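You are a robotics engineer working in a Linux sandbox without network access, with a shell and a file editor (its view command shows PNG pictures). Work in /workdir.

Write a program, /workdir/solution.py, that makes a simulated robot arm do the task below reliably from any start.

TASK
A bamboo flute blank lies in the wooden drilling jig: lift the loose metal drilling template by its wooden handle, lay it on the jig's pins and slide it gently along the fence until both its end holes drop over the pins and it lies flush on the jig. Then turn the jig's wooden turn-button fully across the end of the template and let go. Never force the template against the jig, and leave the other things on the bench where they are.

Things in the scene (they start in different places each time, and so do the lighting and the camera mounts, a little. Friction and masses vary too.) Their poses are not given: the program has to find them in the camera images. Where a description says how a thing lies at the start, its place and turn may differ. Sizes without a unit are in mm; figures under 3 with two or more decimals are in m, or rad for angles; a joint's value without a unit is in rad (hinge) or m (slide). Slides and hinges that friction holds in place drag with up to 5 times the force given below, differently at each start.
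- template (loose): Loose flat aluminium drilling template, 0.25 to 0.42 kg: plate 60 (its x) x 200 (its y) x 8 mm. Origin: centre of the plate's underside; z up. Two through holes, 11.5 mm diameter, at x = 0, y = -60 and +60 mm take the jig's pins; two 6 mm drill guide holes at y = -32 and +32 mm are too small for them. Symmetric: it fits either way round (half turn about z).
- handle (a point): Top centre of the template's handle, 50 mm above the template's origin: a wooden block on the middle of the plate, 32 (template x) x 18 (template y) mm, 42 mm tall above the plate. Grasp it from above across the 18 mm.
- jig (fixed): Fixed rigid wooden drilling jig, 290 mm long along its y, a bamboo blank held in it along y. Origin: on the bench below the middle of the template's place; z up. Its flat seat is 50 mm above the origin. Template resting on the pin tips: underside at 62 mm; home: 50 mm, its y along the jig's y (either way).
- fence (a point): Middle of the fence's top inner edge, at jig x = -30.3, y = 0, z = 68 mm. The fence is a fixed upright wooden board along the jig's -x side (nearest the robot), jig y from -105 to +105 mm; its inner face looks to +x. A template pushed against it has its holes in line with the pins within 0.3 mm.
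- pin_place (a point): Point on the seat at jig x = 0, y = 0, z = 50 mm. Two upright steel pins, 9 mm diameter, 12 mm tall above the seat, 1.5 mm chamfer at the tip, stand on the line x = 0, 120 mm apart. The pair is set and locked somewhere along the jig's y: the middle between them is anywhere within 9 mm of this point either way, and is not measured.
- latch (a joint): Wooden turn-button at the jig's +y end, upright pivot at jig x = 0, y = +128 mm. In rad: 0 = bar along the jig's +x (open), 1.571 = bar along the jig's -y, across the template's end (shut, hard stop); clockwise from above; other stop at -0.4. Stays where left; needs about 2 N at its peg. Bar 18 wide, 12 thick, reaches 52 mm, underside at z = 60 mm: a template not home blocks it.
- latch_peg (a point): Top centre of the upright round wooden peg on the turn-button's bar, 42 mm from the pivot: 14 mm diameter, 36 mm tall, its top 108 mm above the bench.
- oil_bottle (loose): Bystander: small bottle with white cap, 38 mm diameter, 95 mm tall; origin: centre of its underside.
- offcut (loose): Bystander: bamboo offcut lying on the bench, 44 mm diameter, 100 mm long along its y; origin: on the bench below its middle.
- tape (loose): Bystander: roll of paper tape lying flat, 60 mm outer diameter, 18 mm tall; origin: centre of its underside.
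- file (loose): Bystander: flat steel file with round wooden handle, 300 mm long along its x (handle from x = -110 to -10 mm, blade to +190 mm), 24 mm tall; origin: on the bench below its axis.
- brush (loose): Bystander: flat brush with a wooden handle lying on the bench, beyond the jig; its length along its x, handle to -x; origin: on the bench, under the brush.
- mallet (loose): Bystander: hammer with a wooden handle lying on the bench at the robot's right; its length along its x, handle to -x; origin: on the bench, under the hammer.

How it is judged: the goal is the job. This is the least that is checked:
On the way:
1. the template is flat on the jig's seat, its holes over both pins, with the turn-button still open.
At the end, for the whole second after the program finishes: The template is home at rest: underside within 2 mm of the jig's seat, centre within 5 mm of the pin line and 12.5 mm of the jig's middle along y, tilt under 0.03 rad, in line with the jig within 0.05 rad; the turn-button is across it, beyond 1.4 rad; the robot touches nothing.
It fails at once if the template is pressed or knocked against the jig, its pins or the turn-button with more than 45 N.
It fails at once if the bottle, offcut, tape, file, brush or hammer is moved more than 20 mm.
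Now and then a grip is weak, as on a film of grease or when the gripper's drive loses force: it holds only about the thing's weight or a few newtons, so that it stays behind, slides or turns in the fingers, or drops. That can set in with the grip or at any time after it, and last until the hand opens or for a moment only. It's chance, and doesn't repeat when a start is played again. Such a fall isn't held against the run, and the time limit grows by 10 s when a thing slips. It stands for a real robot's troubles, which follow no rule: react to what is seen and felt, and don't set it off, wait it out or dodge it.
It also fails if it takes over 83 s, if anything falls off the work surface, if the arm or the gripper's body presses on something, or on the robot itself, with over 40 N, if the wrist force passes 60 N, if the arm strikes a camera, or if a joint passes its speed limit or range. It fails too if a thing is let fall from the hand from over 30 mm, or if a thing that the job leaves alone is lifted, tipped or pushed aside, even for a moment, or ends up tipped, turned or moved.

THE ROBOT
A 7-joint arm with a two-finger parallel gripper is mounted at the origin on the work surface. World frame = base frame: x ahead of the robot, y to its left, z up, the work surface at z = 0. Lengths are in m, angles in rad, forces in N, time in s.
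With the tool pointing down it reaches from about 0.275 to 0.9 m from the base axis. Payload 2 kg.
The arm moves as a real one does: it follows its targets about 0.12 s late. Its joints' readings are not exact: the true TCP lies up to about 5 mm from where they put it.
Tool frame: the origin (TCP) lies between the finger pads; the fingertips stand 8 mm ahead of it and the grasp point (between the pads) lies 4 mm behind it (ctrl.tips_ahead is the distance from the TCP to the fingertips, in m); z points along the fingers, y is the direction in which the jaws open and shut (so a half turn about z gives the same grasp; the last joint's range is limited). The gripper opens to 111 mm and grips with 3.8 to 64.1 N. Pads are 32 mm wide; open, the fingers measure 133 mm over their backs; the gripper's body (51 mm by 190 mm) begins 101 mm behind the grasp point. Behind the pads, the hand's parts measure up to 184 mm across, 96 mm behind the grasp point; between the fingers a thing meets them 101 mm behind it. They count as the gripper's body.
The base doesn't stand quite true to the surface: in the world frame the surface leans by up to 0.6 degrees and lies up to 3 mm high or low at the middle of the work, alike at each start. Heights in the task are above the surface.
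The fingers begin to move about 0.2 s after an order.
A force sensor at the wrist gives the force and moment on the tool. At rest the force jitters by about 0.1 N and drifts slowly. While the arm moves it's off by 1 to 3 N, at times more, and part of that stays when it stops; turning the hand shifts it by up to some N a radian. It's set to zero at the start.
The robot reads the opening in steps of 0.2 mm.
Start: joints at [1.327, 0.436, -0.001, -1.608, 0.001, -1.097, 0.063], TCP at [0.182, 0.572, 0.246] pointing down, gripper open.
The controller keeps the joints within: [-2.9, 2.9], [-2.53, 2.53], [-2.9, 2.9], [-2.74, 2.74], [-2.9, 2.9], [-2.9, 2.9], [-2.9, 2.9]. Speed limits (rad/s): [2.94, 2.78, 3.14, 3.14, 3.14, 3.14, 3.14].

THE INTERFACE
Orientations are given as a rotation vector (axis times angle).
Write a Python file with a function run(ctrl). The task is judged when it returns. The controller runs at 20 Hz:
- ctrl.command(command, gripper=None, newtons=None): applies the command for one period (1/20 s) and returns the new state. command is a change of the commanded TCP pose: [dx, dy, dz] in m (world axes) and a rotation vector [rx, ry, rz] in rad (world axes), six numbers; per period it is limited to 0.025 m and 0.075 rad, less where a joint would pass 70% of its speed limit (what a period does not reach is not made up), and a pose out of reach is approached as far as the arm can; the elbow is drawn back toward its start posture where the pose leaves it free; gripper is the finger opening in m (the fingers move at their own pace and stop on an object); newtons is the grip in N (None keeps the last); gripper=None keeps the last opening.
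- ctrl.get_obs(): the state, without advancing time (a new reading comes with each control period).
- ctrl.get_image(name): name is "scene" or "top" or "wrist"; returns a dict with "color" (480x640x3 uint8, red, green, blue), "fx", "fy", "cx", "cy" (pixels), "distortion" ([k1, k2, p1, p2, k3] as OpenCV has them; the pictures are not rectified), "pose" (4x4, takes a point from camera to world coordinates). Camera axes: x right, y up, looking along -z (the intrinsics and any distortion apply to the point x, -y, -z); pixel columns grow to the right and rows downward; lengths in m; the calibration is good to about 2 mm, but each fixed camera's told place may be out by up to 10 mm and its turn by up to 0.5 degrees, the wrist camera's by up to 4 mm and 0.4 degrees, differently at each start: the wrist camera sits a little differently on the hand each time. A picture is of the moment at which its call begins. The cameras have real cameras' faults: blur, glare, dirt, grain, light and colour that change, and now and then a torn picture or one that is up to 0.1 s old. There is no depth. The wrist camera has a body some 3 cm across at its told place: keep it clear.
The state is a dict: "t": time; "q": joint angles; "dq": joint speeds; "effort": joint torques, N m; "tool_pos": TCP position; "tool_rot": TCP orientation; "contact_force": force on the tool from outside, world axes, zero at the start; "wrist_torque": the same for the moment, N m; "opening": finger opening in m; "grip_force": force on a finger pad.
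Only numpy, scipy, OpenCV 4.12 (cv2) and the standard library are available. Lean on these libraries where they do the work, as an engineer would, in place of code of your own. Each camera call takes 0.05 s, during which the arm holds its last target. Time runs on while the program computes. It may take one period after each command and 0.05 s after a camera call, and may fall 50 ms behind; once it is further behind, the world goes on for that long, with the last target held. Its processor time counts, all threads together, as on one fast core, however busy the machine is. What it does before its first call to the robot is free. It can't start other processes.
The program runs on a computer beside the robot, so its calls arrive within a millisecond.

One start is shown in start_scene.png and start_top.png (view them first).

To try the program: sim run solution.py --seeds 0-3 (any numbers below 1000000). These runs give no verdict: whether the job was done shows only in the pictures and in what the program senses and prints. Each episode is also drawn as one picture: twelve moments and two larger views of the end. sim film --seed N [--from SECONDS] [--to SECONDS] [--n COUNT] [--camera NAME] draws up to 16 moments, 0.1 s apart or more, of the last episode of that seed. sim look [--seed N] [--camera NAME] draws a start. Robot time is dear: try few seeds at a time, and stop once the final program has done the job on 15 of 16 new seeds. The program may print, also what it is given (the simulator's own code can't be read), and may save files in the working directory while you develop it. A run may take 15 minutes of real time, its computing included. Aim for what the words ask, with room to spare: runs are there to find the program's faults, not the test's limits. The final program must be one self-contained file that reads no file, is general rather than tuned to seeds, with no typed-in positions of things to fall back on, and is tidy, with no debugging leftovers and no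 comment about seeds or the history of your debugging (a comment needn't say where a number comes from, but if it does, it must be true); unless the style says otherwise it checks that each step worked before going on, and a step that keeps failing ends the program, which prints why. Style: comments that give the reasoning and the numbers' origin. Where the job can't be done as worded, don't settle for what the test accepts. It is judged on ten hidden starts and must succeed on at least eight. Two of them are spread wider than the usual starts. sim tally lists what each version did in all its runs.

```bash
cd /workdir; ls -la; sim --help; nproc; python3 -V
```

View /workdir/start_scene.png

View /workdir/start_top.png

```text
total 720
drwxr-xr-x  3 agent agent   4096 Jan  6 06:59 .
drwxr-xr-x 23 root  root    4096 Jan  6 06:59 ..
drwxr-xr-x  2 agent agent   4096 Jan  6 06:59 pics
-rw-r--r--  1 agent agent 392940 Jan  1  1970 start_scene.png
-rw-r--r--  1 agent agent 327746 Jan  1  1970 start_top.png
usage: sim [-h] {run,look,film,tally} ...

positional arguments:
  {run,look,film,tally}

options:
  -h, --help            show this help message and exit
4
Python 3.13.15
```

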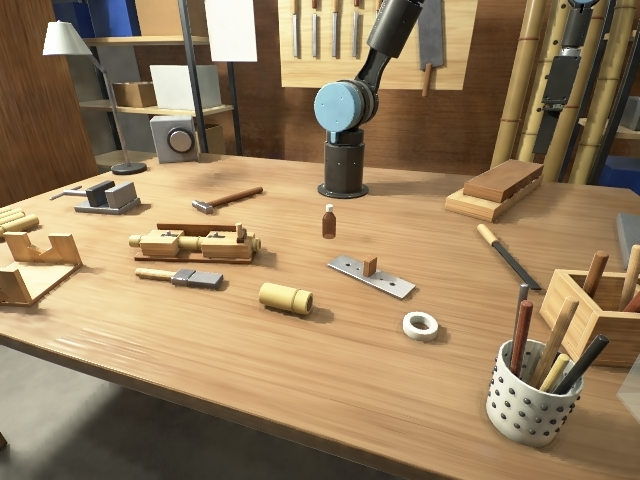

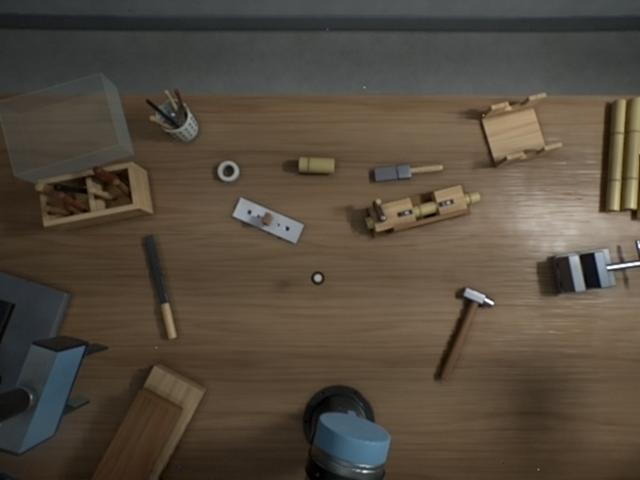

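```bash
cd /workdir; for c in run look film tally; do sim $c --help; done; ls pics; for s in 1 2 3 4 5 6; do sim look --seed $s --camera top; done; sim look --seed 1 --camera wrist
```

```text
usage: sim run [-h] [--seeds SEEDS] [--film] program

positional arguments:
  program

options:
  -h, --help     show this help message and exit
  --seeds SEEDS
  --film
usage: sim look [-h] [--seed SEED] [--camera CAMERA]

options:
  -h, --help       show this help message and exit
  --seed SEED
  --camera CAMERA
usage: sim film [-h] [--seed SEED] [--from START] [--to STOP] [--n N]
                [--camera CAMERA]

options:
  -h, --help       show this help message and exit
  --seed SEED
  --from START
  --to STOP
  --n N
  --camera CAMERA
usage: sim tally [-h] [program]

positional arguments:
  program

options:
  -h, --help  show this help message and exit
picture: /workdir/pics/look_1.png
picture: /workdir/pics/look_2.png
picture: /workdir/pics/look_3.png
picture: /workdir/pics/look_4.png
picture: /workdir/pics/look_5.png
picture: /workdir/pics/look_6.png
picture: /workdir/pics/look_7.png
```

```bash
cd /workdir; python3 -c "
import cv2,numpy as np
I=[cv2.imread(f'pics/look_{i}.png') for i in range(1,8)]
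print([i.shape for i in I])
cv2.imwrite('m.png',np.vstack([np.hstack(I[0:2]),np.hstack(I[2:4]),np.hstack(I[4:6])]))"
```

View /workdir/m.png

View /workdir/pics/look_7.png

```text
[(480, 640, 3), (480, 640, 3), (480, 640, 3), (480, 640, 3), (480, 640, 3), (480, 640, 3), (480, 640, 3)]
```

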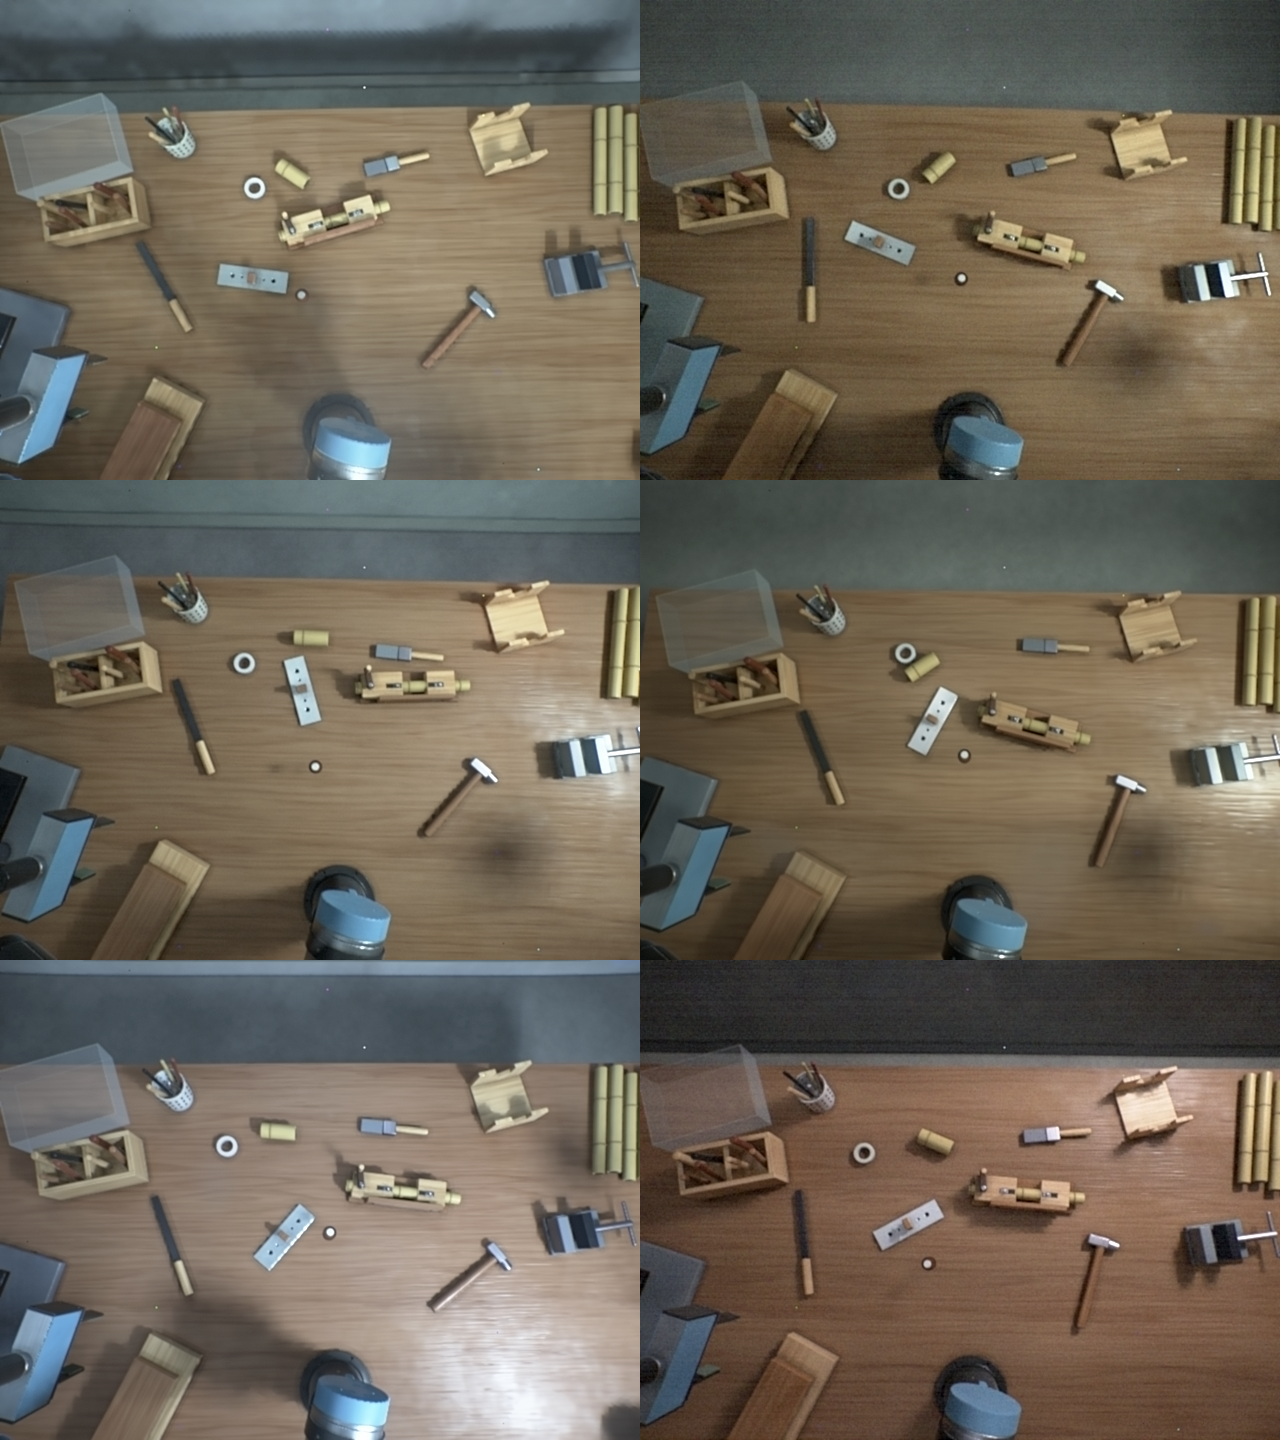

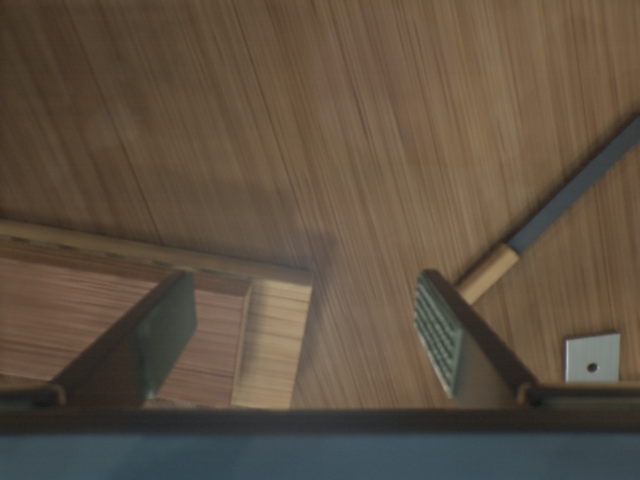

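```bash
cd /workdir; mkdir -p d; cat > p0.py <<'E'
import numpy as np, pickle, time
from scipy.spatial.transform import Rotation as R
np.set_printoptions(precision=4,suppress=True)
def run(ctrl):
    o=ctrl.get_obs(); print(o, ctrl.tips_ahead, [a for a in dir(ctrl) if a[0]!='_'])
    D={}
    for n in ("top","scene","wrist"):
        im=ctrl.get_image(n); D[n]=im
        print(n,{k:v for k,v in im.items() if k!='color'})
    T=np.eye(4);T[:3,:3]=R.from_rotvec(o['tool_rot']).as_matrix();T[:3,3]=o['tool_pos']
    print(T); print(np.linalg.inv(T)@D['wrist']['pose'])
    pickle.dump(D,open('d/start_%d.pkl'%(int(D['top']['color'].sum())%100000),'wb'))
E
sim run p0.py --seeds 1; ls d
```

```text
seed 1: ran (1.45 s)
  peaks (forces smoothed over 0.04 s; joint_speed as a share of its limit): {'wrist_N': 0.02, 'joint_speed': 0.0}
  printed:
    {'t': 0.0, 'q': array([ 1.3274,  0.437 , -0.0011, -1.6082,  0.0007, -1.0971,  0.063 ]), 'dq': array([-0.0025,  0.0001,  0.0032,  0.0026,  0.0017,  0.0024,  0.0014]), 'effort': array([ -0.0581, -39.0389,  -2.0397,  15.2612,  -0.6895,   0.0036,
             0.009 ]), 'tool_pos': array([0.1817, 0.5718, 0.246 ]), 'tool_rot': array([ 2.5354,  1.8545, -0.001 ]), 'contact_force': array([0., 0., 0.]), 'wrist_torque': array([ 0.0026, -0.0059,  0.0017]), 'grip_force': 0.0, 'opening': 0.111241} 0.008 ['MotionError', 'command', 'get_image', 'get_obs', 'tips_ahead']
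    top {'fx': 426.4266666666666, 'fy': 426.4266666666666, 'cx': 319.5, 'cy': 239.5, 'distortion': array([-0.05,  0.06,  0.  ,  0.  ,  0.  ]), 'pose': array([[-0.0198,  0.9889, -0.1471,  0.3436],
           [-0.9998, -0.0201, -0.0005,  0.0552],
           [-0.0034,  0.1471,  0.9891,  1.2366],
           [ 0.    ,  0.    ,  0.    ,  1.    ]])}
    scene {'fx': 339.01, 'fy': 338.1, 'cx': 316.53, 'cy': 232.51, 'distortion': array([ 0.057, -0.05 ,  0.   ,  0.   ,  0.   ]), 'pose': array([[-0.266 , -0.3976,  0.8781,  1.2264],
           [ 0.9639, -0.1167,  0.2392,  0.2539],
           [ 0.0074,  0.9101,  0.4143,  0.4081],
           [ 0.    ,  0.    ,  0.    ,  1.    ]])}
    wrist {'fx': 420.88, 'fy': 421.0, 'cx': 319.5, 'cy': 239.5, 'distortion': array([-0.0574,  0.055 ,  0.    ,  0.    ,  0.    ]), 'pose': array([[ 0.9535,  0.2913,  0.0777,  0.2103],
           [-0.3015,  0.9212,  0.246 ,  0.649 ],
           [ 0.0001, -0.258 ,  0.9661,  0.4345],
           [ 0.    ,  0.    ,  0.    ,  1.    ]])}
    [[ 0.3029  0.953  -0.0003  0.1817]
     [ 0.953  -0.3029 -0.0007  0.5718]
     [-0.0007 -0.0001 -1.      0.246 ]
     [ 0.      0.      0.      1.    ]]
    [[ 0.0015  0.9663  0.2573  0.0821]
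     [ 1.     -0.0014 -0.0005  0.0039]
     [-0.0002  0.2573 -0.9663 -0.1885]
     [ 0.      0.      0.      1.    ]]
1 run
start_70468.pkl
```

```bash
cd /workdir; cat > p1.py <<'E'
import numpy as np, pickle, time, cv2
from scipy.spatial.transform import Rotation as R
np.set_printoptions(precision=4,suppress=True)
def px(im,u,v,z):
    K=np.array([[im['fx'],0,im['cx']],[0,im['fy'],im['cy']],[0,0,1]])
    x,y=cv2.undistortPoints(np.array([[[u,v]]],float),K,np.array(im['distortion'])).ravel()
    d=im['pose'][:3,:3]@[x,-y,-1];c=im['pose'][:3,3]
    return c+d*(z-c[2])/d[2]
def down(y): return R.from_euler('z',y)*R.from_euler('x',np.pi)
def run(ctrl):
    o=ctrl.get_obs(); S=dict(p=o['tool_pos'].copy(),r=R.from_rotvec(o['tool_rot'])); L=[]; IM=[]
    def step(p,r,**k):
        o=ctrl.command(np.r_[p-S['p'],(r*S['r'].inv()).as_rotvec()],**k);S['p']=p;S['r']=r
        L.append((p,r.as_rotvec(),o));return o
    def go(p,yaw,v=.3,**k):
        p=np.array(p,float);r=down(yaw);p0=S['p'];r0=S['r'];dr=(r*r0.inv()).as_rotvec()
        n=int(max(np.linalg.norm(p-p0)/v,np.linalg.norm(dr)/.8,.4)*1.5*20)
        for i in range(1,n+1):
            s=i/n;s=s*s*(3-2*s);step(p0+(p-p0)*s,R.from_rotvec(dr*s)*r0,**k)
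        for i in range(8):o=step(p,r)
        print('%.1f'%o['t'],p,o['tool_pos']-p,(R.from_rotvec(o['tool_rot'])*r.inv()).as_rotvec(),o['contact_force'],o['wrist_torque'],o['opening'],o['grip_force'])
    def snap(n='wrist'):
        im=ctrl.get_image(n);im['obs']=ctrl.get_obs();im['name']=n;IM.append(im);return im
    top=snap('top')
    a,b=px(top,218,275,.008),px(top,288,283,.008);T=(a+b)/2;ty=np.arctan2(*(a-b)[1::-1])-np.pi/2
    a,b=px(top,292,229,.05),px(top,372,207,.05);J=(a+b)/2;jy=np.arctan2(*(a-b)[1::-1])-np.pi/2
    print(T,ty,J,jy)
    def at(P,y,x,yy,z): return [P[0]+x*np.cos(y)-yy*np.sin(y),P[1]+x*np.sin(y)+yy*np.cos(y),z]
    go(at(J,jy,-.04,0,.22),jy);snap()
    go(at(J,jy,-.05,0.02,.14),jy);snap()
    go(at(J,jy,0,0.0,.14),jy);snap()
    go(at(J,jy,-0.05,0.1,.14),jy);snap()
    go(at(J,jy,-0.05,0.0,.2),jy)
    go(at(T,ty,-.04,0,.18),ty);snap()
    go(at(T,ty,0,0,.11),ty,gripper=.06);snap()
    pickle.dump((L,IM),open('d/p1.pkl','wb'))
    for i,im in enumerate(IM):cv2.imwrite(f'd/p1_{i}.png',im['color'][...,::-1])
E
sim run p1.py --seeds 1; python3 -c "
import cv2,numpy as np
I=[cv2.imread(f'd/p1_{i}.png') for i in range(1,7)]
cv2.imwrite('m.png',np.vstack([np.hstack(I[0:2]),np.hstack(I[2:4]),np.hstack(I[4:6])]))"
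```

View /workdir/m.png

```text
seed 1: ran (12.3 s, 0.1 s of it while the program computed)
  peaks (forces smoothed over 0.04 s; joint_speed as a share of its limit): {'wrist_N': 1.77, 'joint_speed': 0.33}
  printed:
    [0.4153 0.2499 0.008 ] -0.1317233519435208 [0.5811 0.0187 0.05  ] 0.2525244657727246
    3.8 [0.5424 0.0087 0.22  ] [-0.0001  0.0008  0.0005] [0.0003 0.0001 0.0013] [-0.0136  0.4136 -0.3471] [-0.0024  0.0132  0.0044] 0.111241 0.0
    4.8 [0.5277 0.0255 0.14  ] [0.0006 0.0001 0.001 ] [ 0.0004 -0.0019 -0.0003] [-0.2792  0.416   0.1993] [-0.0103  0.0052  0.0059] 0.111241 0.0
    5.8 [0.5811 0.0187 0.14  ] [0.0001 0.0005 0.0007] [ 0.0001 -0.0007  0.0008] [-0.5318  0.0628  0.0659] [-0.0053  0.0042 -0.0017] 0.111241 0.0
    6.9 [0.5077 0.103  0.14  ] [ 0.0008 -0.0017  0.0006] [-0.0003 -0.0013 -0.0033] [-0.2643  0.2088 -0.1431] [-0.0207  0.0037  0.0093] 0.111241 0.0
    8.0 [0.5327 0.0062 0.2   ] [0.0002 0.0013 0.    ] [ 0.0001 -0.0003  0.0026] [-0.0884 -0.1625  0.1557] [-0.0029 -0.0008 -0.0002] 0.111241 0.0
    9.8 [0.3756 0.2551 0.18  ] [ 0.0001 -0.0005  0.0004] [-0.0004 -0.0004 -0.0008] [-0.7628  0.1175  0.4862] [-0.0045 -0.0015 -0.0037] 0.111241 0.0
    10.8 [0.4153 0.2499 0.11  ] [0.0004 0.0003 0.0015] [ 0.0011 -0.0025  0.0001] [-0.5118  0.3724  0.2303] [ 0.0024  0.0099 -0.0037] 0.060098000000000006 0.0
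seed 1 drawn, picture: /workdir/pics/film_2_1.png
1 run
```

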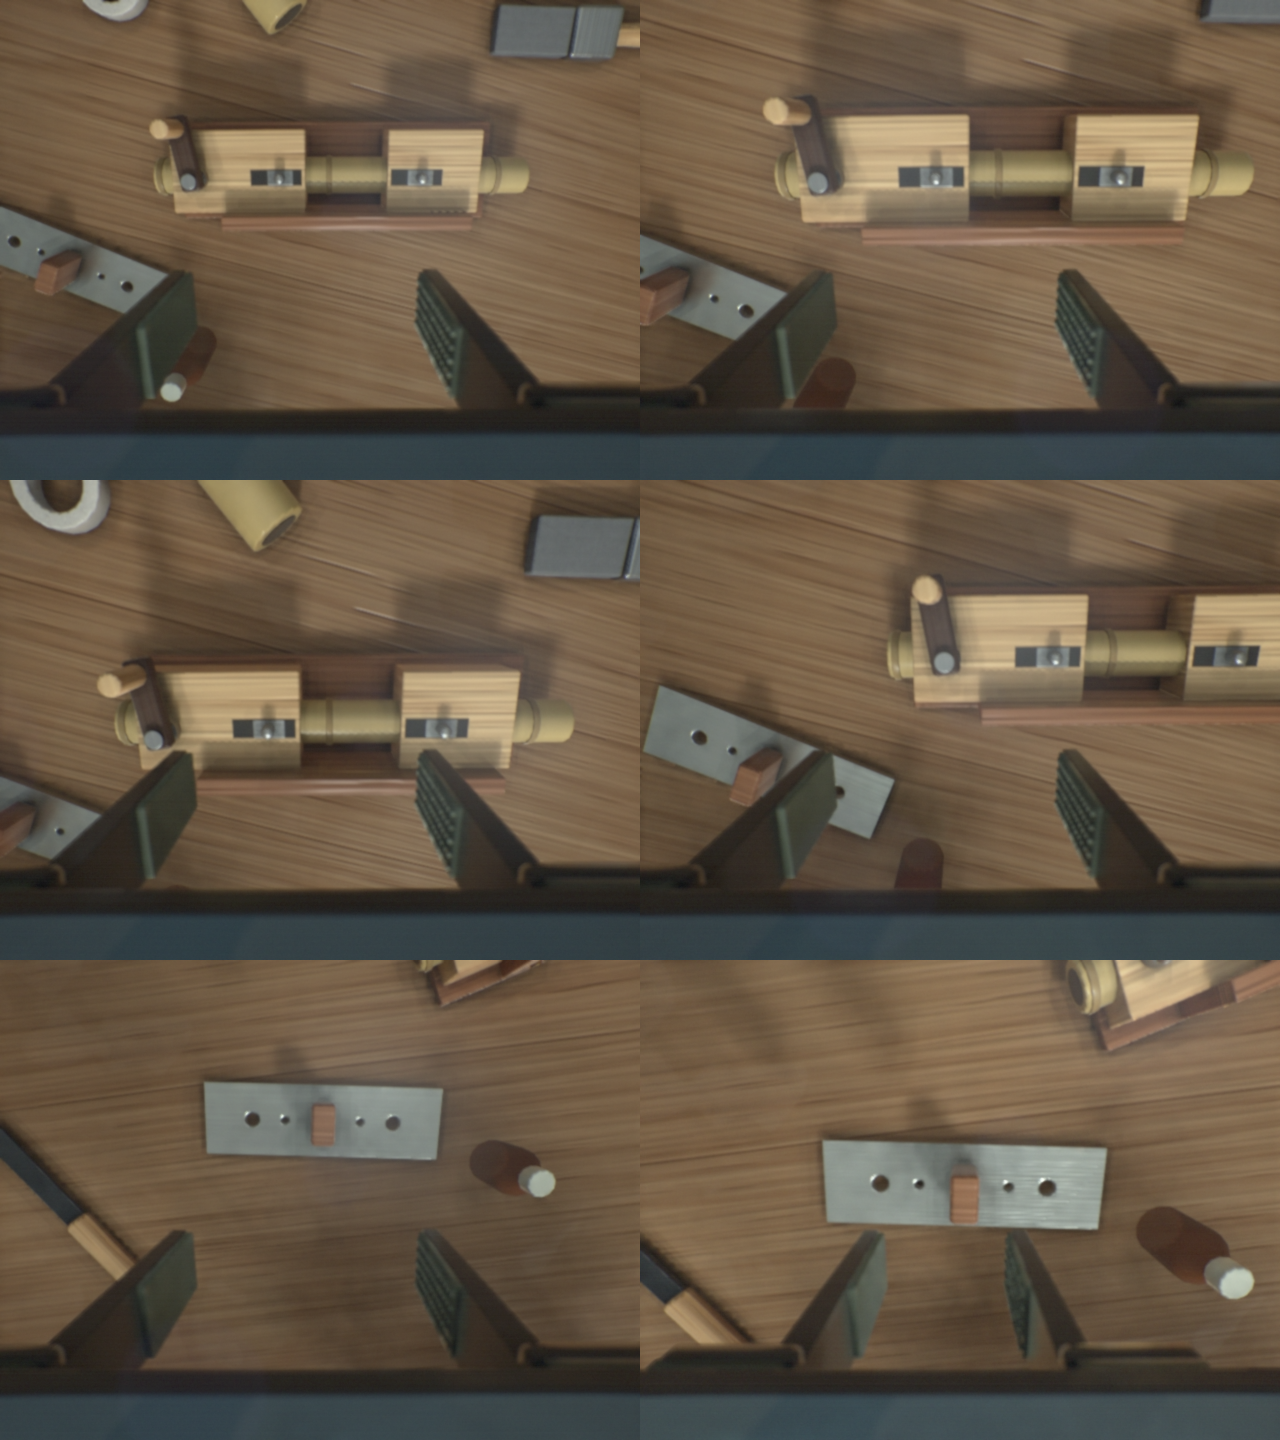

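```bash
cd /workdir; cat > u.py <<'E'
import numpy as np,cv2,pickle
np.set_printoptions(precision=4,suppress=True)
def proj(im,P):
    P=np.asarray(P,float);c=(P.reshape(-1,3)-im['pose'][:3,3])@im['pose'][:3,:3]
    x=c[:,0]/-c[:,2];y=c[:,1]/c[:,2];r=x*x+y*y;k=im['distortion'];f=1+k[0]*r+k[1]*r*r
    return np.stack([im['fx']*x*f+im['cx'],im['fy']*y*f+im['cy']],-1).reshape(P.shape[:-1]+(2,))
def rect(im,c,yaw,z,hx,hy,res):
    X,Y=np.meshgrid(np.arange(hx,-hx,-res),np.arange(hy,-hy,-res),indexing='ij')
    P=np.stack([c[0]+X*np.cos(yaw)-Y*np.sin(yaw),c[1]+X*np.sin(yaw)+Y*np.cos(yaw),X*0+z],-1)
    return cv2.remap(im['color'][...,::-1].copy(),proj(im,P).astype(np.float32),None,cv2.INTER_CUBIC)
E
python3 -c "
from u import *
L,IM=pickle.load(open('d/p1.pkl','rb'))
O=[rect(IM[i],[.5811,.0187],.2525,.05,.06,.2,.00025) for i in (1,2,4)]
cv2.imwrite('m.png',np.vstack(O))"
```

View /workdir/m.png

View /workdir/pics/film_2_1.png

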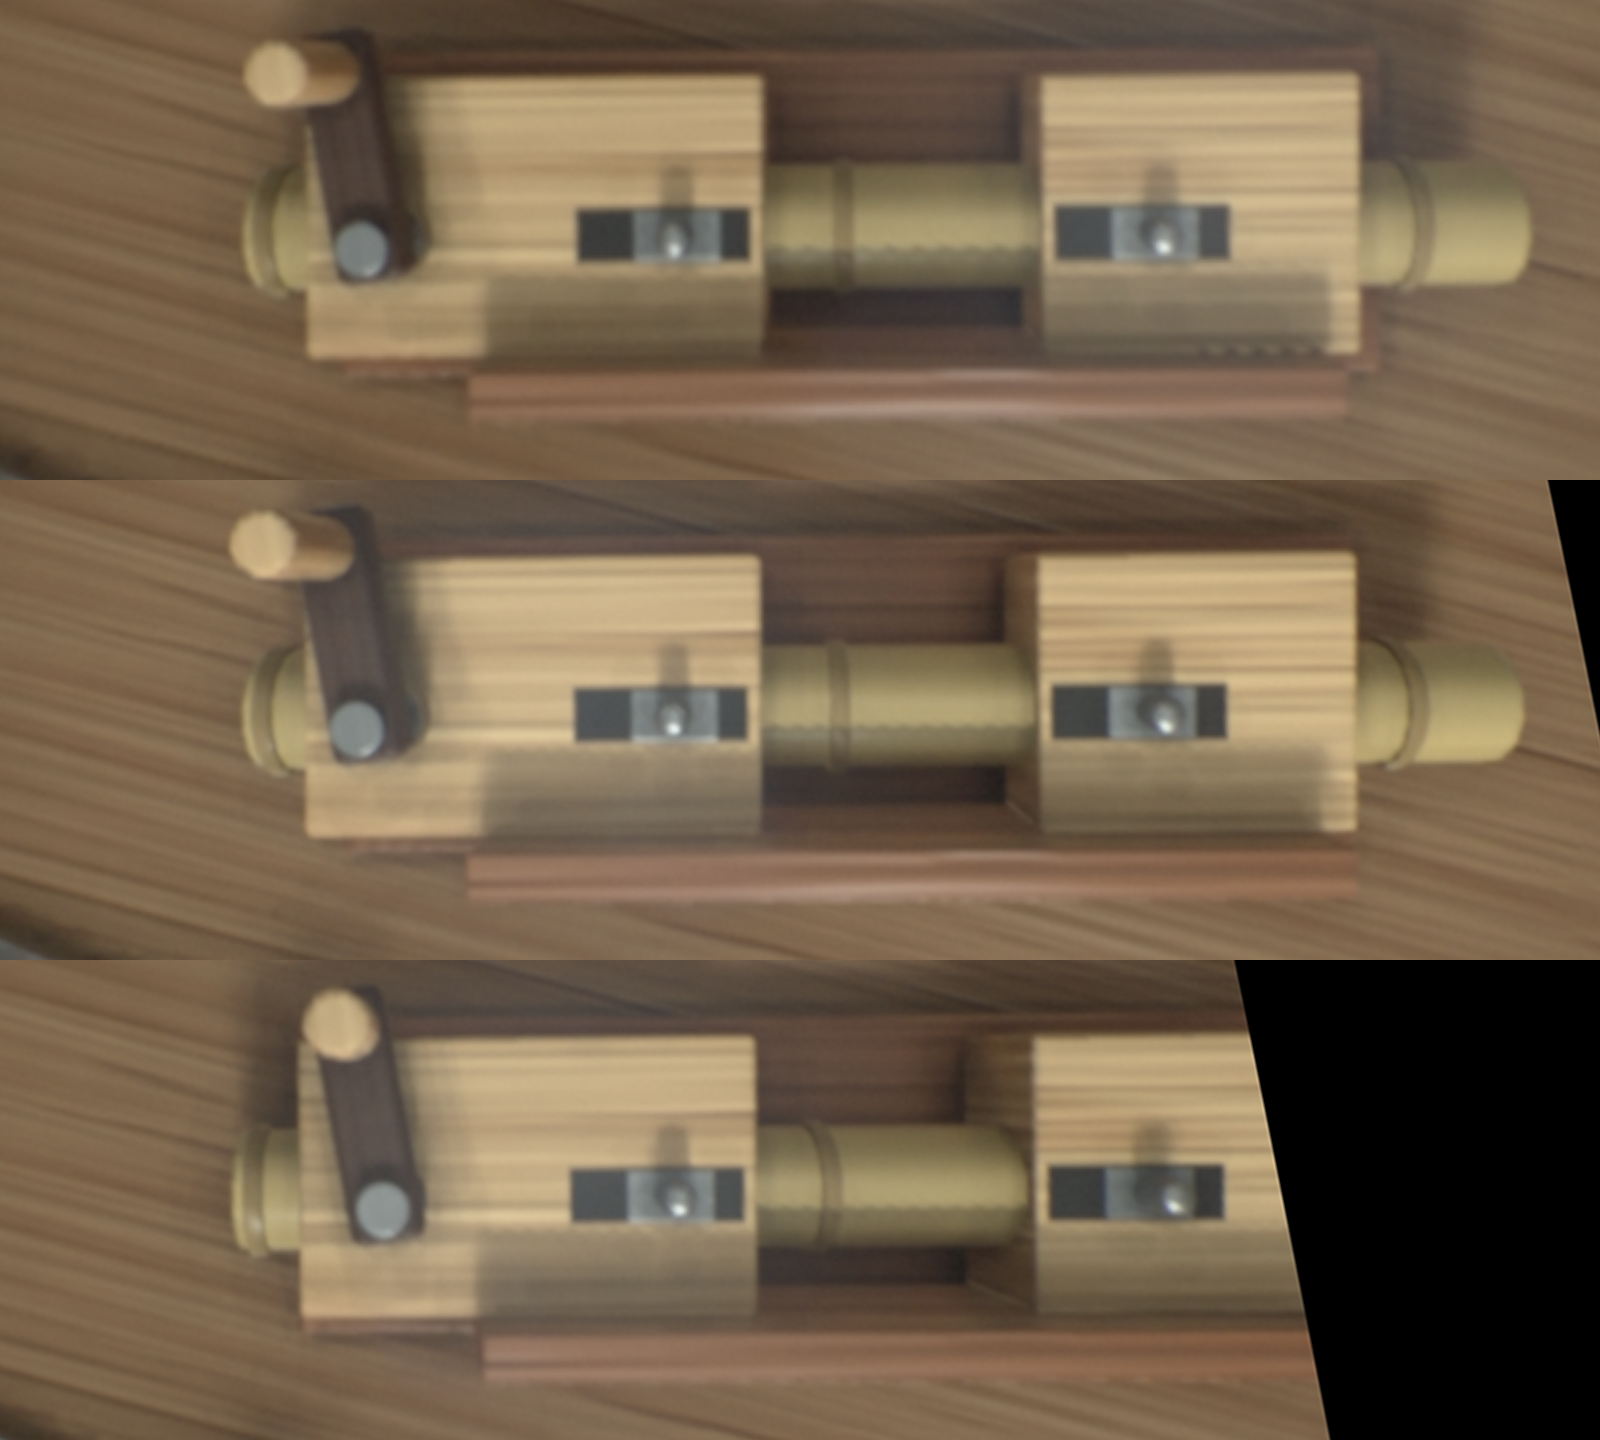

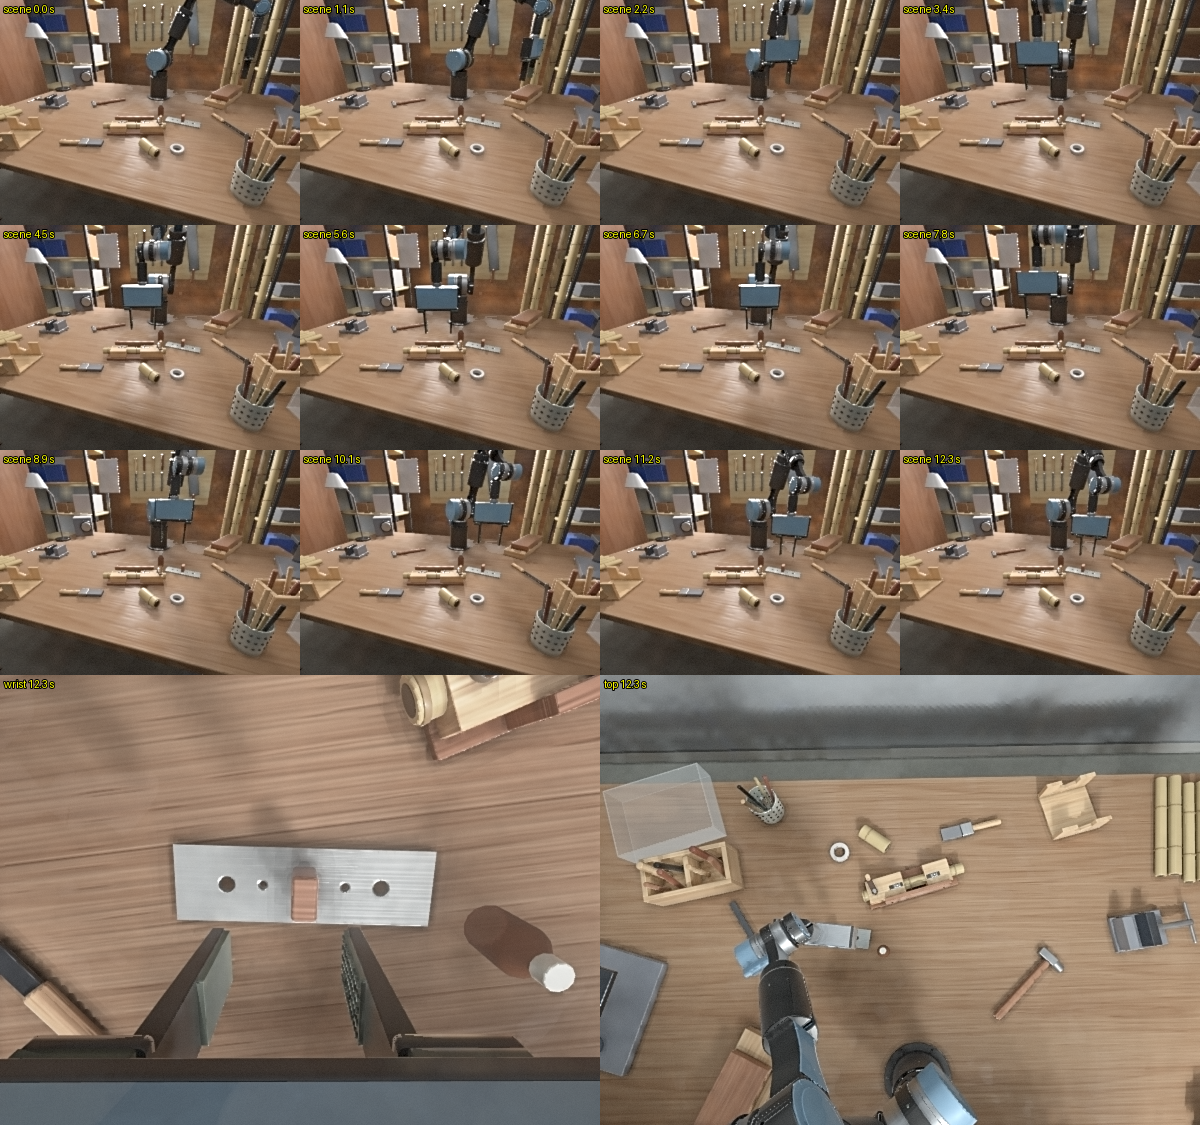

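```bash
cd /workdir; python3 -c "
from u import *
from scipy.spatial.transform import Rotation as R
L,IM=pickle.load(open('d/p1.pkl','rb'))
for im in IM[1:]:
    o=im['obs'];T=np.eye(4);T[:3,:3]=R.from_rotvec(o['tool_rot']).as_matrix();T[:3,3]=o['tool_pos']
    M=np.linalg.inv(T)@im['pose'];print(M[:3,3],R.from_matrix(M[:3,:3]).as_rotvec())
for p,r,o in L[60:135]: print('%.2f'%o['t'],p,(o['tool_pos']-p)*1000,o['contact_force'])
"
for i in 1 2 3 4 5 6; do cp pics/look_$i.png d/top_$i.png; done
time (for s in $(seq 7 30); do f=$(sim look --seed $s --camera top | awk '{print $2}'); cp $f d/top_$s.png; done)
```

```text
[ 0.0822  0.0037 -0.1884] [2.0841 2.0805 0.2725]
[ 0.0822  0.0039 -0.1886] [2.084  2.081  0.2719]
[ 0.0823  0.004  -0.1883] [2.0838 2.0811 0.272 ]
[ 0.0821  0.0041 -0.1887] [2.0837 2.0814 0.2718]
[ 0.0821  0.0039 -0.1886] [2.084  2.081  0.2721]
[ 0.0823  0.0043 -0.1882] [2.0826 2.0814 0.2719]
3.10 [0.5365 0.0179 0.2204] [-6.6508  6.4153  1.4306] [-0.5421 -0.3319 -0.1313]
3.15 [0.5386 0.0146 0.2203] [-5.698   5.5372  1.2874] [ 0.0358 -0.0478  0.3284]
3.20 [0.5402 0.0121 0.2202] [-4.65    4.8894  1.0768] [ 0.3723 -0.1085 -0.3477]
3.25 [0.5414 0.0102 0.2201] [-3.5718  4.0898  0.8457] [ 0.3375  0.3801 -0.6331]
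3.30 [0.5421 0.0091 0.22  ] [-2.5134  2.9221  0.64  ] [-0.5415 -0.2594 -0.0943]
3.35 [0.5424 0.0087 0.22  ] [-1.4558  1.5763  0.4683] [-0.6978 -0.5622 -0.0926]
3.40 [0.5424 0.0087 0.22  ] [-0.6323  0.5111  0.3518] [-0.2772 -0.1946  0.3788]
3.45 [0.5424 0.0087 0.22  ] [-0.2753  0.0631  0.0909] [-0.7581  0.2595  0.0387]
3.50 [0.5424 0.0087 0.22  ] [ 0.0602  0.1788 -0.0808] [-0.4597  0.3607 -0.3469]
3.55 [0.5424 0.0087 0.22  ] [ 0.3604  0.5464 -0.0373] [ 0.0097  0.6387 -0.1832]
3.60 [0.5424 0.0087 0.22  ] [0.3982 0.8655 0.1003] [-0.0592  0.4666 -0.421 ]
3.65 [0.5424 0.0087 0.22  ] [0.2427 1.009  0.2476] [-0.29    0.3841 -0.3351]
3.70 [0.5424 0.0087 0.22  ] [0.0437 0.9861 0.3853] [-0.294   0.2288 -0.3106]
3.75 [0.5424 0.0087 0.22  ] [-0.1017  0.8415  0.5009] [-0.0136  0.4136 -0.3471]
3.85 [0.5421 0.009  0.2184] [0.2825 0.2053 2.1772] [-0.2637  0.6547 -0.2555]
3.90 [0.5413 0.0099 0.2141] [ 1.1954 -0.8728  6.2775] [-0.6738  0.4013  0.3685]
3.95 [0.5401 0.0113 0.2075] [ 2.5453 -2.2136 11.6   ] [-0.5332 -0.1995  0.1992]
4.00 [0.5386 0.013  0.1993] [ 3.8858 -3.2972 16.817 ] [-0.3133  0.0683  0.8445]
4.05 [0.5368 0.015  0.1899] [ 4.7263 -4.0633 20.7192] [-0.0714  0.4531  1.2579]
4.10 [0.535  0.0171 0.18  ] [ 4.9855 -4.7183 22.9848] [-0.5422  0.2623  0.5638]
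4.15 [0.5332 0.0192 0.1701] [ 4.8828 -5.2778 23.7402] [ 0.0046 -0.2655  0.9106]
4.20 [0.5315 0.0212 0.1607] [ 4.5094 -5.4329 23.0992] [-0.5363 -0.4901  0.2392]
4.25 [0.53   0.0229 0.1525] [ 3.8859 -5.2395 21.1723] [-0.4638 -0.6663 -0.3658]
4.30 [0.5288 0.0243 0.1459] [ 3.0106 -4.6827 17.9986] [ 0.0921  0.2337 -0.4214]
4.35 [0.528  0.0252 0.1416] [ 1.8812 -3.7882 13.5803] [-0.3156  0.2171 -0.1649]
4.40 [0.5277 0.0255 0.14  ] [ 0.5077 -2.5985  7.9194] [-0.6189  0.1759 -0.145 ]
4.45 [0.5277 0.0255 0.14  ] [-0.7418 -1.2442  2.8199] [-0.8263 -0.0189 -0.8568]
4.50 [0.5277 0.0255 0.14  ] [-1.2894 -0.1517  0.1883] [-0.4107  0.3643 -0.4455]
4.55 [0.5277 0.0255 0.14  ] [-0.9997  0.5807 -0.4209] [-0.2205  0.4606 -0.0565]
4.60 [0.5277 0.0255 0.14  ] [-0.3085  0.6833 -0.2135] [0.0098 0.0971 0.0513]
4.65 [0.5277 0.0255 0.14  ] [0.2712 0.4707 0.2407] [-0.1688 -0.3525  0.3593]
4.70 [0.5277 0.0255 0.14  ] [0.5656 0.263  0.654 ] [-0.5288 -0.1572 -0.0293]
4.75 [0.5277 0.0255 0.14  ] [0.627  0.139  0.9056] [-0.2998  0.3681  0.1544]
4.80 [0.5277 0.0255 0.14  ] [0.5519 0.0516 0.983 ] [-0.2792  0.416   0.1993]
4.90 [0.5287 0.0254 0.14  ] [-0.7015  0.18    0.8424] [-0.5906  0.1437  0.2748]
4.95 [0.5316 0.025  0.14  ] [-3.5221  0.4942  0.754 ] [-0.2981 -0.0135  0.1214]
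5.00 [0.536  0.0245 0.14  ] [-7.2008  0.918   0.8749] [-1.4776 -0.2643  0.2064]
5.05 [0.5415 0.0238 0.14  ] [-10.4481   1.4818   1.3677] [-1.9364  0.2028  0.0755]
5.10 [0.5478 0.023  0.14  ] [-12.5254   2.0429   1.8862] [-1.1155  0.7576 -0.0281]
5.15 [0.5544 0.0221 0.14  ] [-13.3896   2.3788   2.115 ] [-0.8541  0.0884  0.6189]
5.20 [0.561  0.0213 0.14  ] [-13.4995   2.4066   1.9089] [-0.7333  0.4167  0.2146]
5.25 [0.5673 0.0204 0.14  ] [-13.068    2.1566   1.3619] [-0.6635  0.5908 -0.8548]
5.30 [0.5728 0.0197 0.14  ] [-12.0477   1.6945   0.6714] [-0.5874 -0.3352  0.2686]
5.35 [0.5771 0.0192 0.14  ] [-10.2917   1.1483   0.0753] [-0.2981 -0.7533 -0.0323]
5.40 [0.5801 0.0188 0.14  ] [-7.786   0.568  -0.3858] [-0.1473 -0.4823 -0.2337]
5.45 [0.5811 0.0187 0.14  ] [-4.4579 -0.0485 -0.6833] [ 0.1905 -0.231  -0.2598]
5.50 [0.5811 0.0187 0.14  ] [-1.4896 -0.5387 -0.861 ] [ 0.2703 -0.3463 -0.1162]
5.55 [0.5811 0.0187 0.14  ] [-0.1386 -0.7394 -0.893 ] [ 0.3592  0.0266 -0.0325]
5.60 [0.5811 0.0187 0.14  ] [-0.0453 -0.6983 -0.8381] [-0.8537  0.2003 -0.4368]
5.65 [0.5811 0.0187 0.14  ] [ 0.068  -0.4014 -0.5501] [-0.6576  0.1475 -0.4406]
5.70 [0.5811 0.0187 0.14  ] [ 0.2311 -0.0239 -0.1347] [-0.5163  0.0803 -0.1143]
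5.75 [0.5811 0.0187 0.14  ] [0.2348 0.2892 0.2385] [-0.3974  0.46   -0.0271]
5.80 [0.5811 0.0187 0.14  ] [0.1684 0.4939 0.5113] [-0.4562  0.0451  0.1448]
5.85 [0.5811 0.0187 0.14  ] [0.0801 0.5413 0.6608] [-0.5318  0.0628  0.0659]
5.95 [0.5797 0.0203 0.14  ] [ 1.3699 -1.2323  0.6724] [-0.6194  0.1269 -0.1657]
6.00 [0.5757 0.0249 0.14  ] [ 5.0064 -5.7794  0.5456] [-0.726  -0.547   0.3689]
6.05 [0.5696 0.0318 0.14  ] [  9.7904 -12.0428   0.19  ] [ 0.8995 -1.0642  0.4563]
6.10 [0.5621 0.0405 0.14  ] [ 14.0638 -18.0664  -0.3594] [ 0.5864 -1.1538  0.0432]
6.15 [0.5535 0.0504 0.14  ] [ 16.9726 -22.1501  -0.8554] [ 0.8376 -1.1124 -0.2435]
6.20 [0.5444 0.0608 0.14  ] [ 18.5666 -23.9107  -1.0309] [-0.3198 -0.0054  0.1991]
6.25 [0.5353 0.0713 0.14  ] [ 19.1895 -23.9413  -0.8089] [-0.0574  0.5036  0.56  ]
6.30 [0.5267 0.0811 0.14  ] [ 18.8399 -22.6914  -0.3462] [ 0.1652 -0.1264 -0.5921]
6.35 [0.5192 0.0898 0.14  ] [ 17.3678 -20.2367   0.1657] [-1.0622  0.052  -0.5627]
6.40 [0.5131 0.0968 0.14  ] [ 14.6893 -16.5235   0.6186] [-0.6978  1.4967  0.5297]
6.45 [0.5091 0.1013 0.14  ] [ 10.8249 -11.5941   0.9831] [-0.4947  0.5989 -0.4363]
6.50 [0.5077 0.103  0.14  ] [ 5.7933 -5.3487  1.274 ] [-1.0919  0.6464 -0.3315]
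6.55 [0.5077 0.103  0.14  ] [1.385  0.1477 1.5433] [-1.5331  2.1975  0.3391]
6.60 [0.5077 0.103  0.14  ] [-0.5271  2.7025  1.7225] [-1.1234  1.3728 -0.1693]
6.65 [0.5077 0.103  0.14  ] [-0.5202  2.7527  1.6777] [-0.5255  0.3819 -0.1656]
6.70 [0.5077 0.103  0.14  ] [-0.0314  1.5737  1.531 ] [-0.9677 -0.4476  0.2015]
6.75 [0.5077 0.103  0.14  ] [0.2975 0.0188 1.2587] [-0.25   -0.1296  0.0846]
6.80 [0.5077 0.103  0.14  ] [ 0.5147 -1.1461  0.9439] [-0.421   0.0331 -0.5918]
6.85 [0.5077 0.103  0.14  ] [ 0.6894 -1.6705  0.7007] [-0.294   0.2267 -0.1364]
6.90 [0.5077 0.103  0.14  ] [ 0.8048 -1.679   0.5645] [-0.2643  0.2088 -0.1431]
7.00 [0.5082 0.1011 0.1412] [ 0.0888  0.755  -0.908 ] [-0.1911  0.3645  0.0364]

real	0m57.263s
user	0m0.765s
sys	0m0.179s
```

```bash
cd /workdir; python3 -c "
import cv2,numpy as np
I=[cv2.resize(cv2.imread(f'd/top_{i}.png')[130:330,170:510],None,fx=1.3,fy=1.3,interpolation=cv2.INTER_CUBIC) for i in range(7,31)]
cv2.imwrite('m.png',np.vstack([np.hstack(I[k:k+4]) for k in range(0,24,4)]))"
```

View /workdir/m.png

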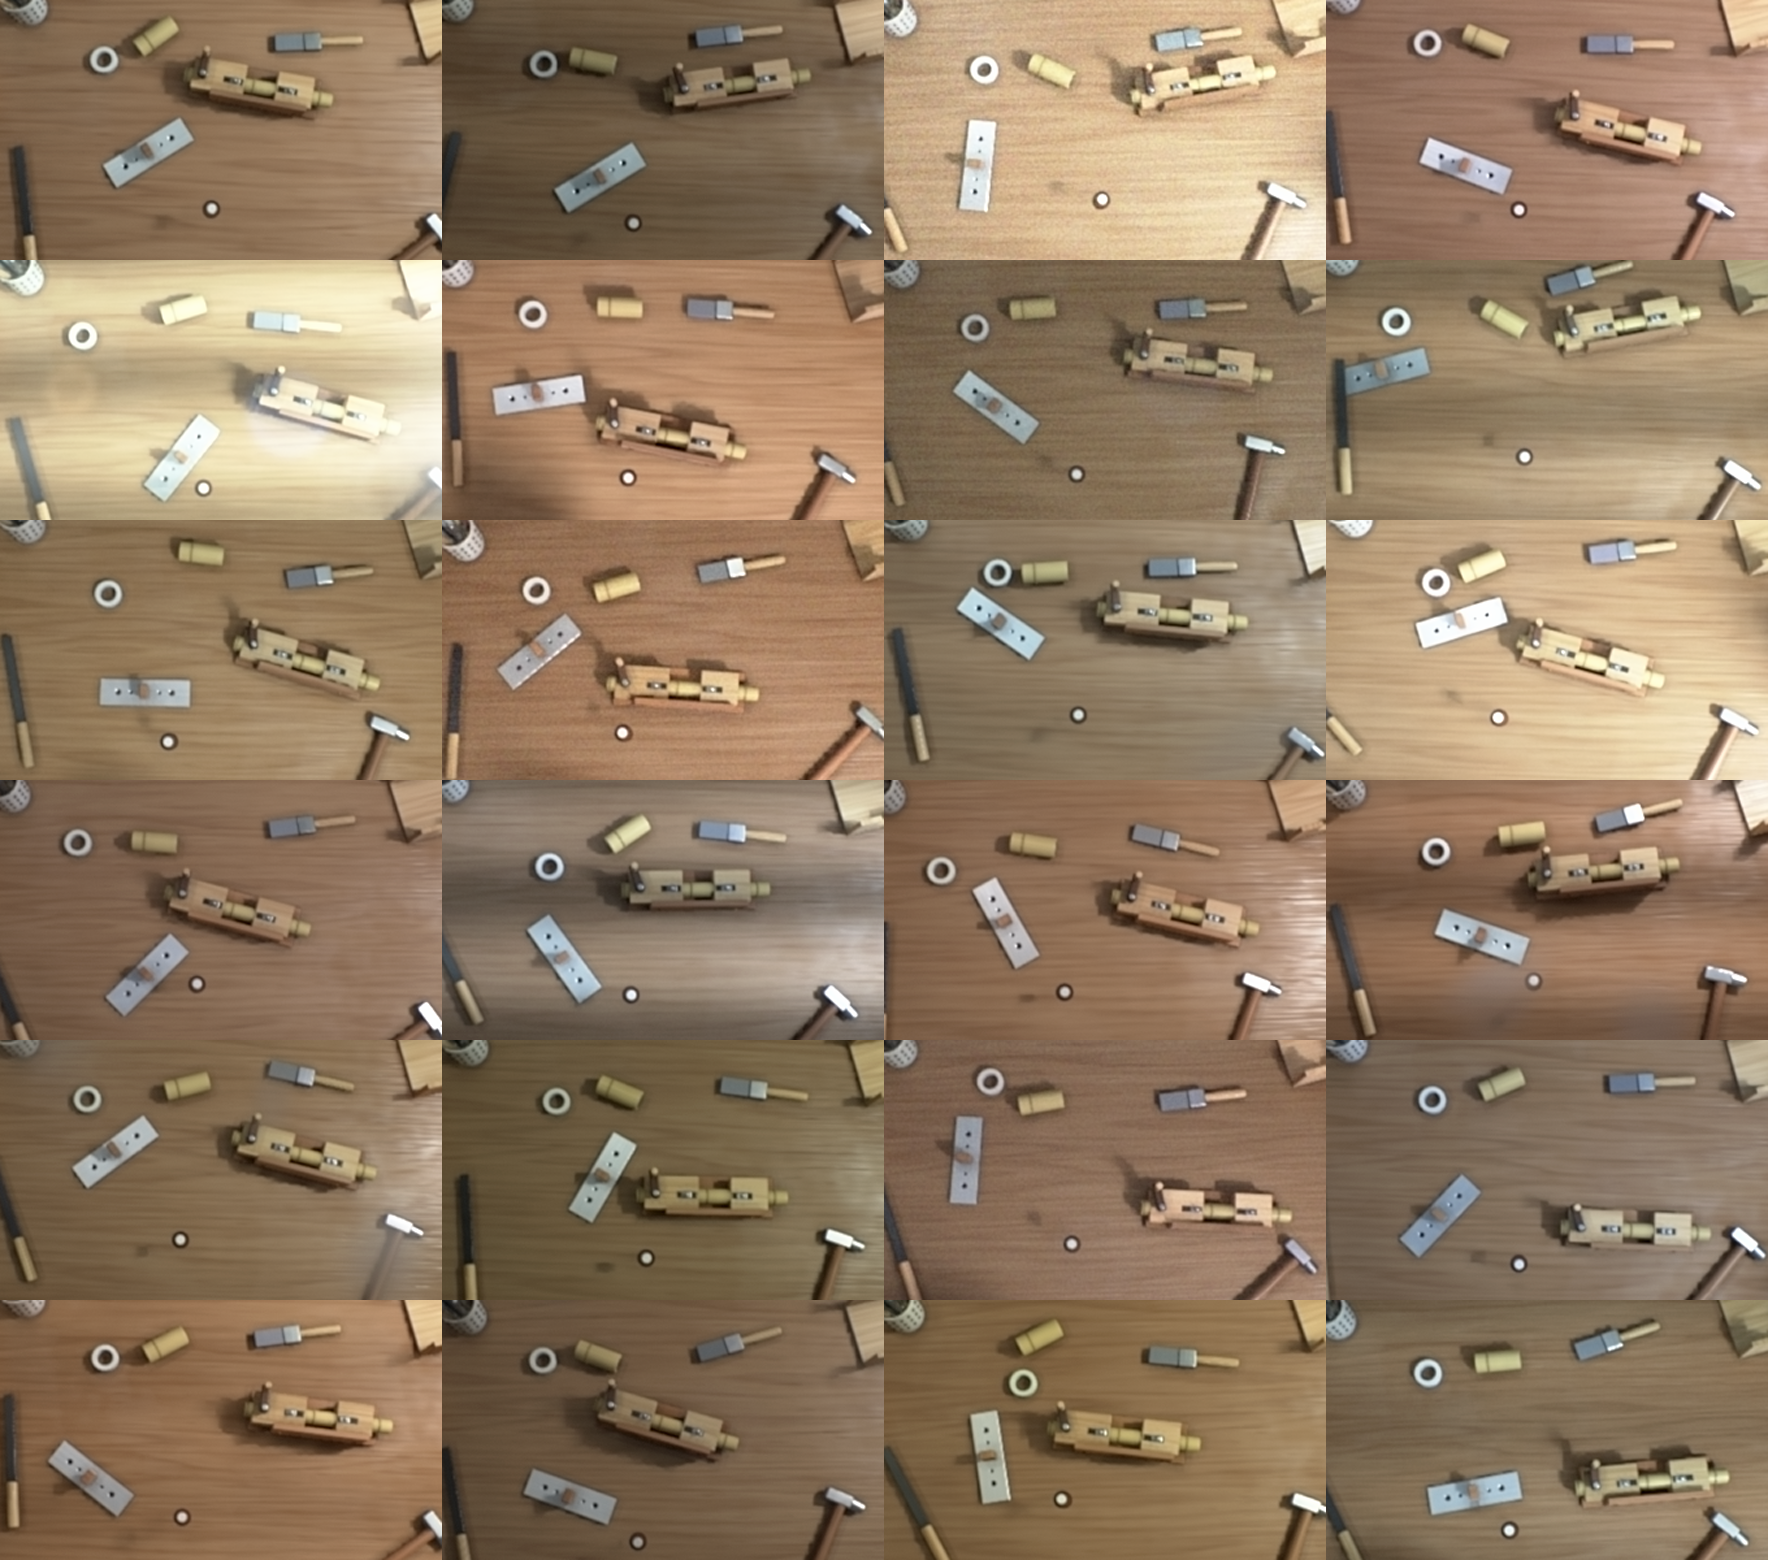

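```bash
cd /workdir; f=$(sim look --seed 14 --camera scene | awk '{print $2}'); g=$(sim look --seed 14 --camera wrist | awk '{print $2}');h=$(sim look --seed 11 --camera wrist | awk '{print $2}'); python3 -c "
import cv2,numpy as np
a=cv2.resize(cv2.imread('d/top_14.png')[180:300,130:290],None,fx=4,fy=4,interpolation=cv2.INTER_CUBIC)
b=cv2.resize(cv2.imread('$f')[210:330,380:540],None,fx=4,fy=4,interpolation=cv2.INTER_CUBIC)
cv2.imwrite('m.png',np.vstack([np.hstack([a,b]),np.hstack([cv2.imread('$g'),cv2.imread('$h')])]))"
```

View /workdir/m.png

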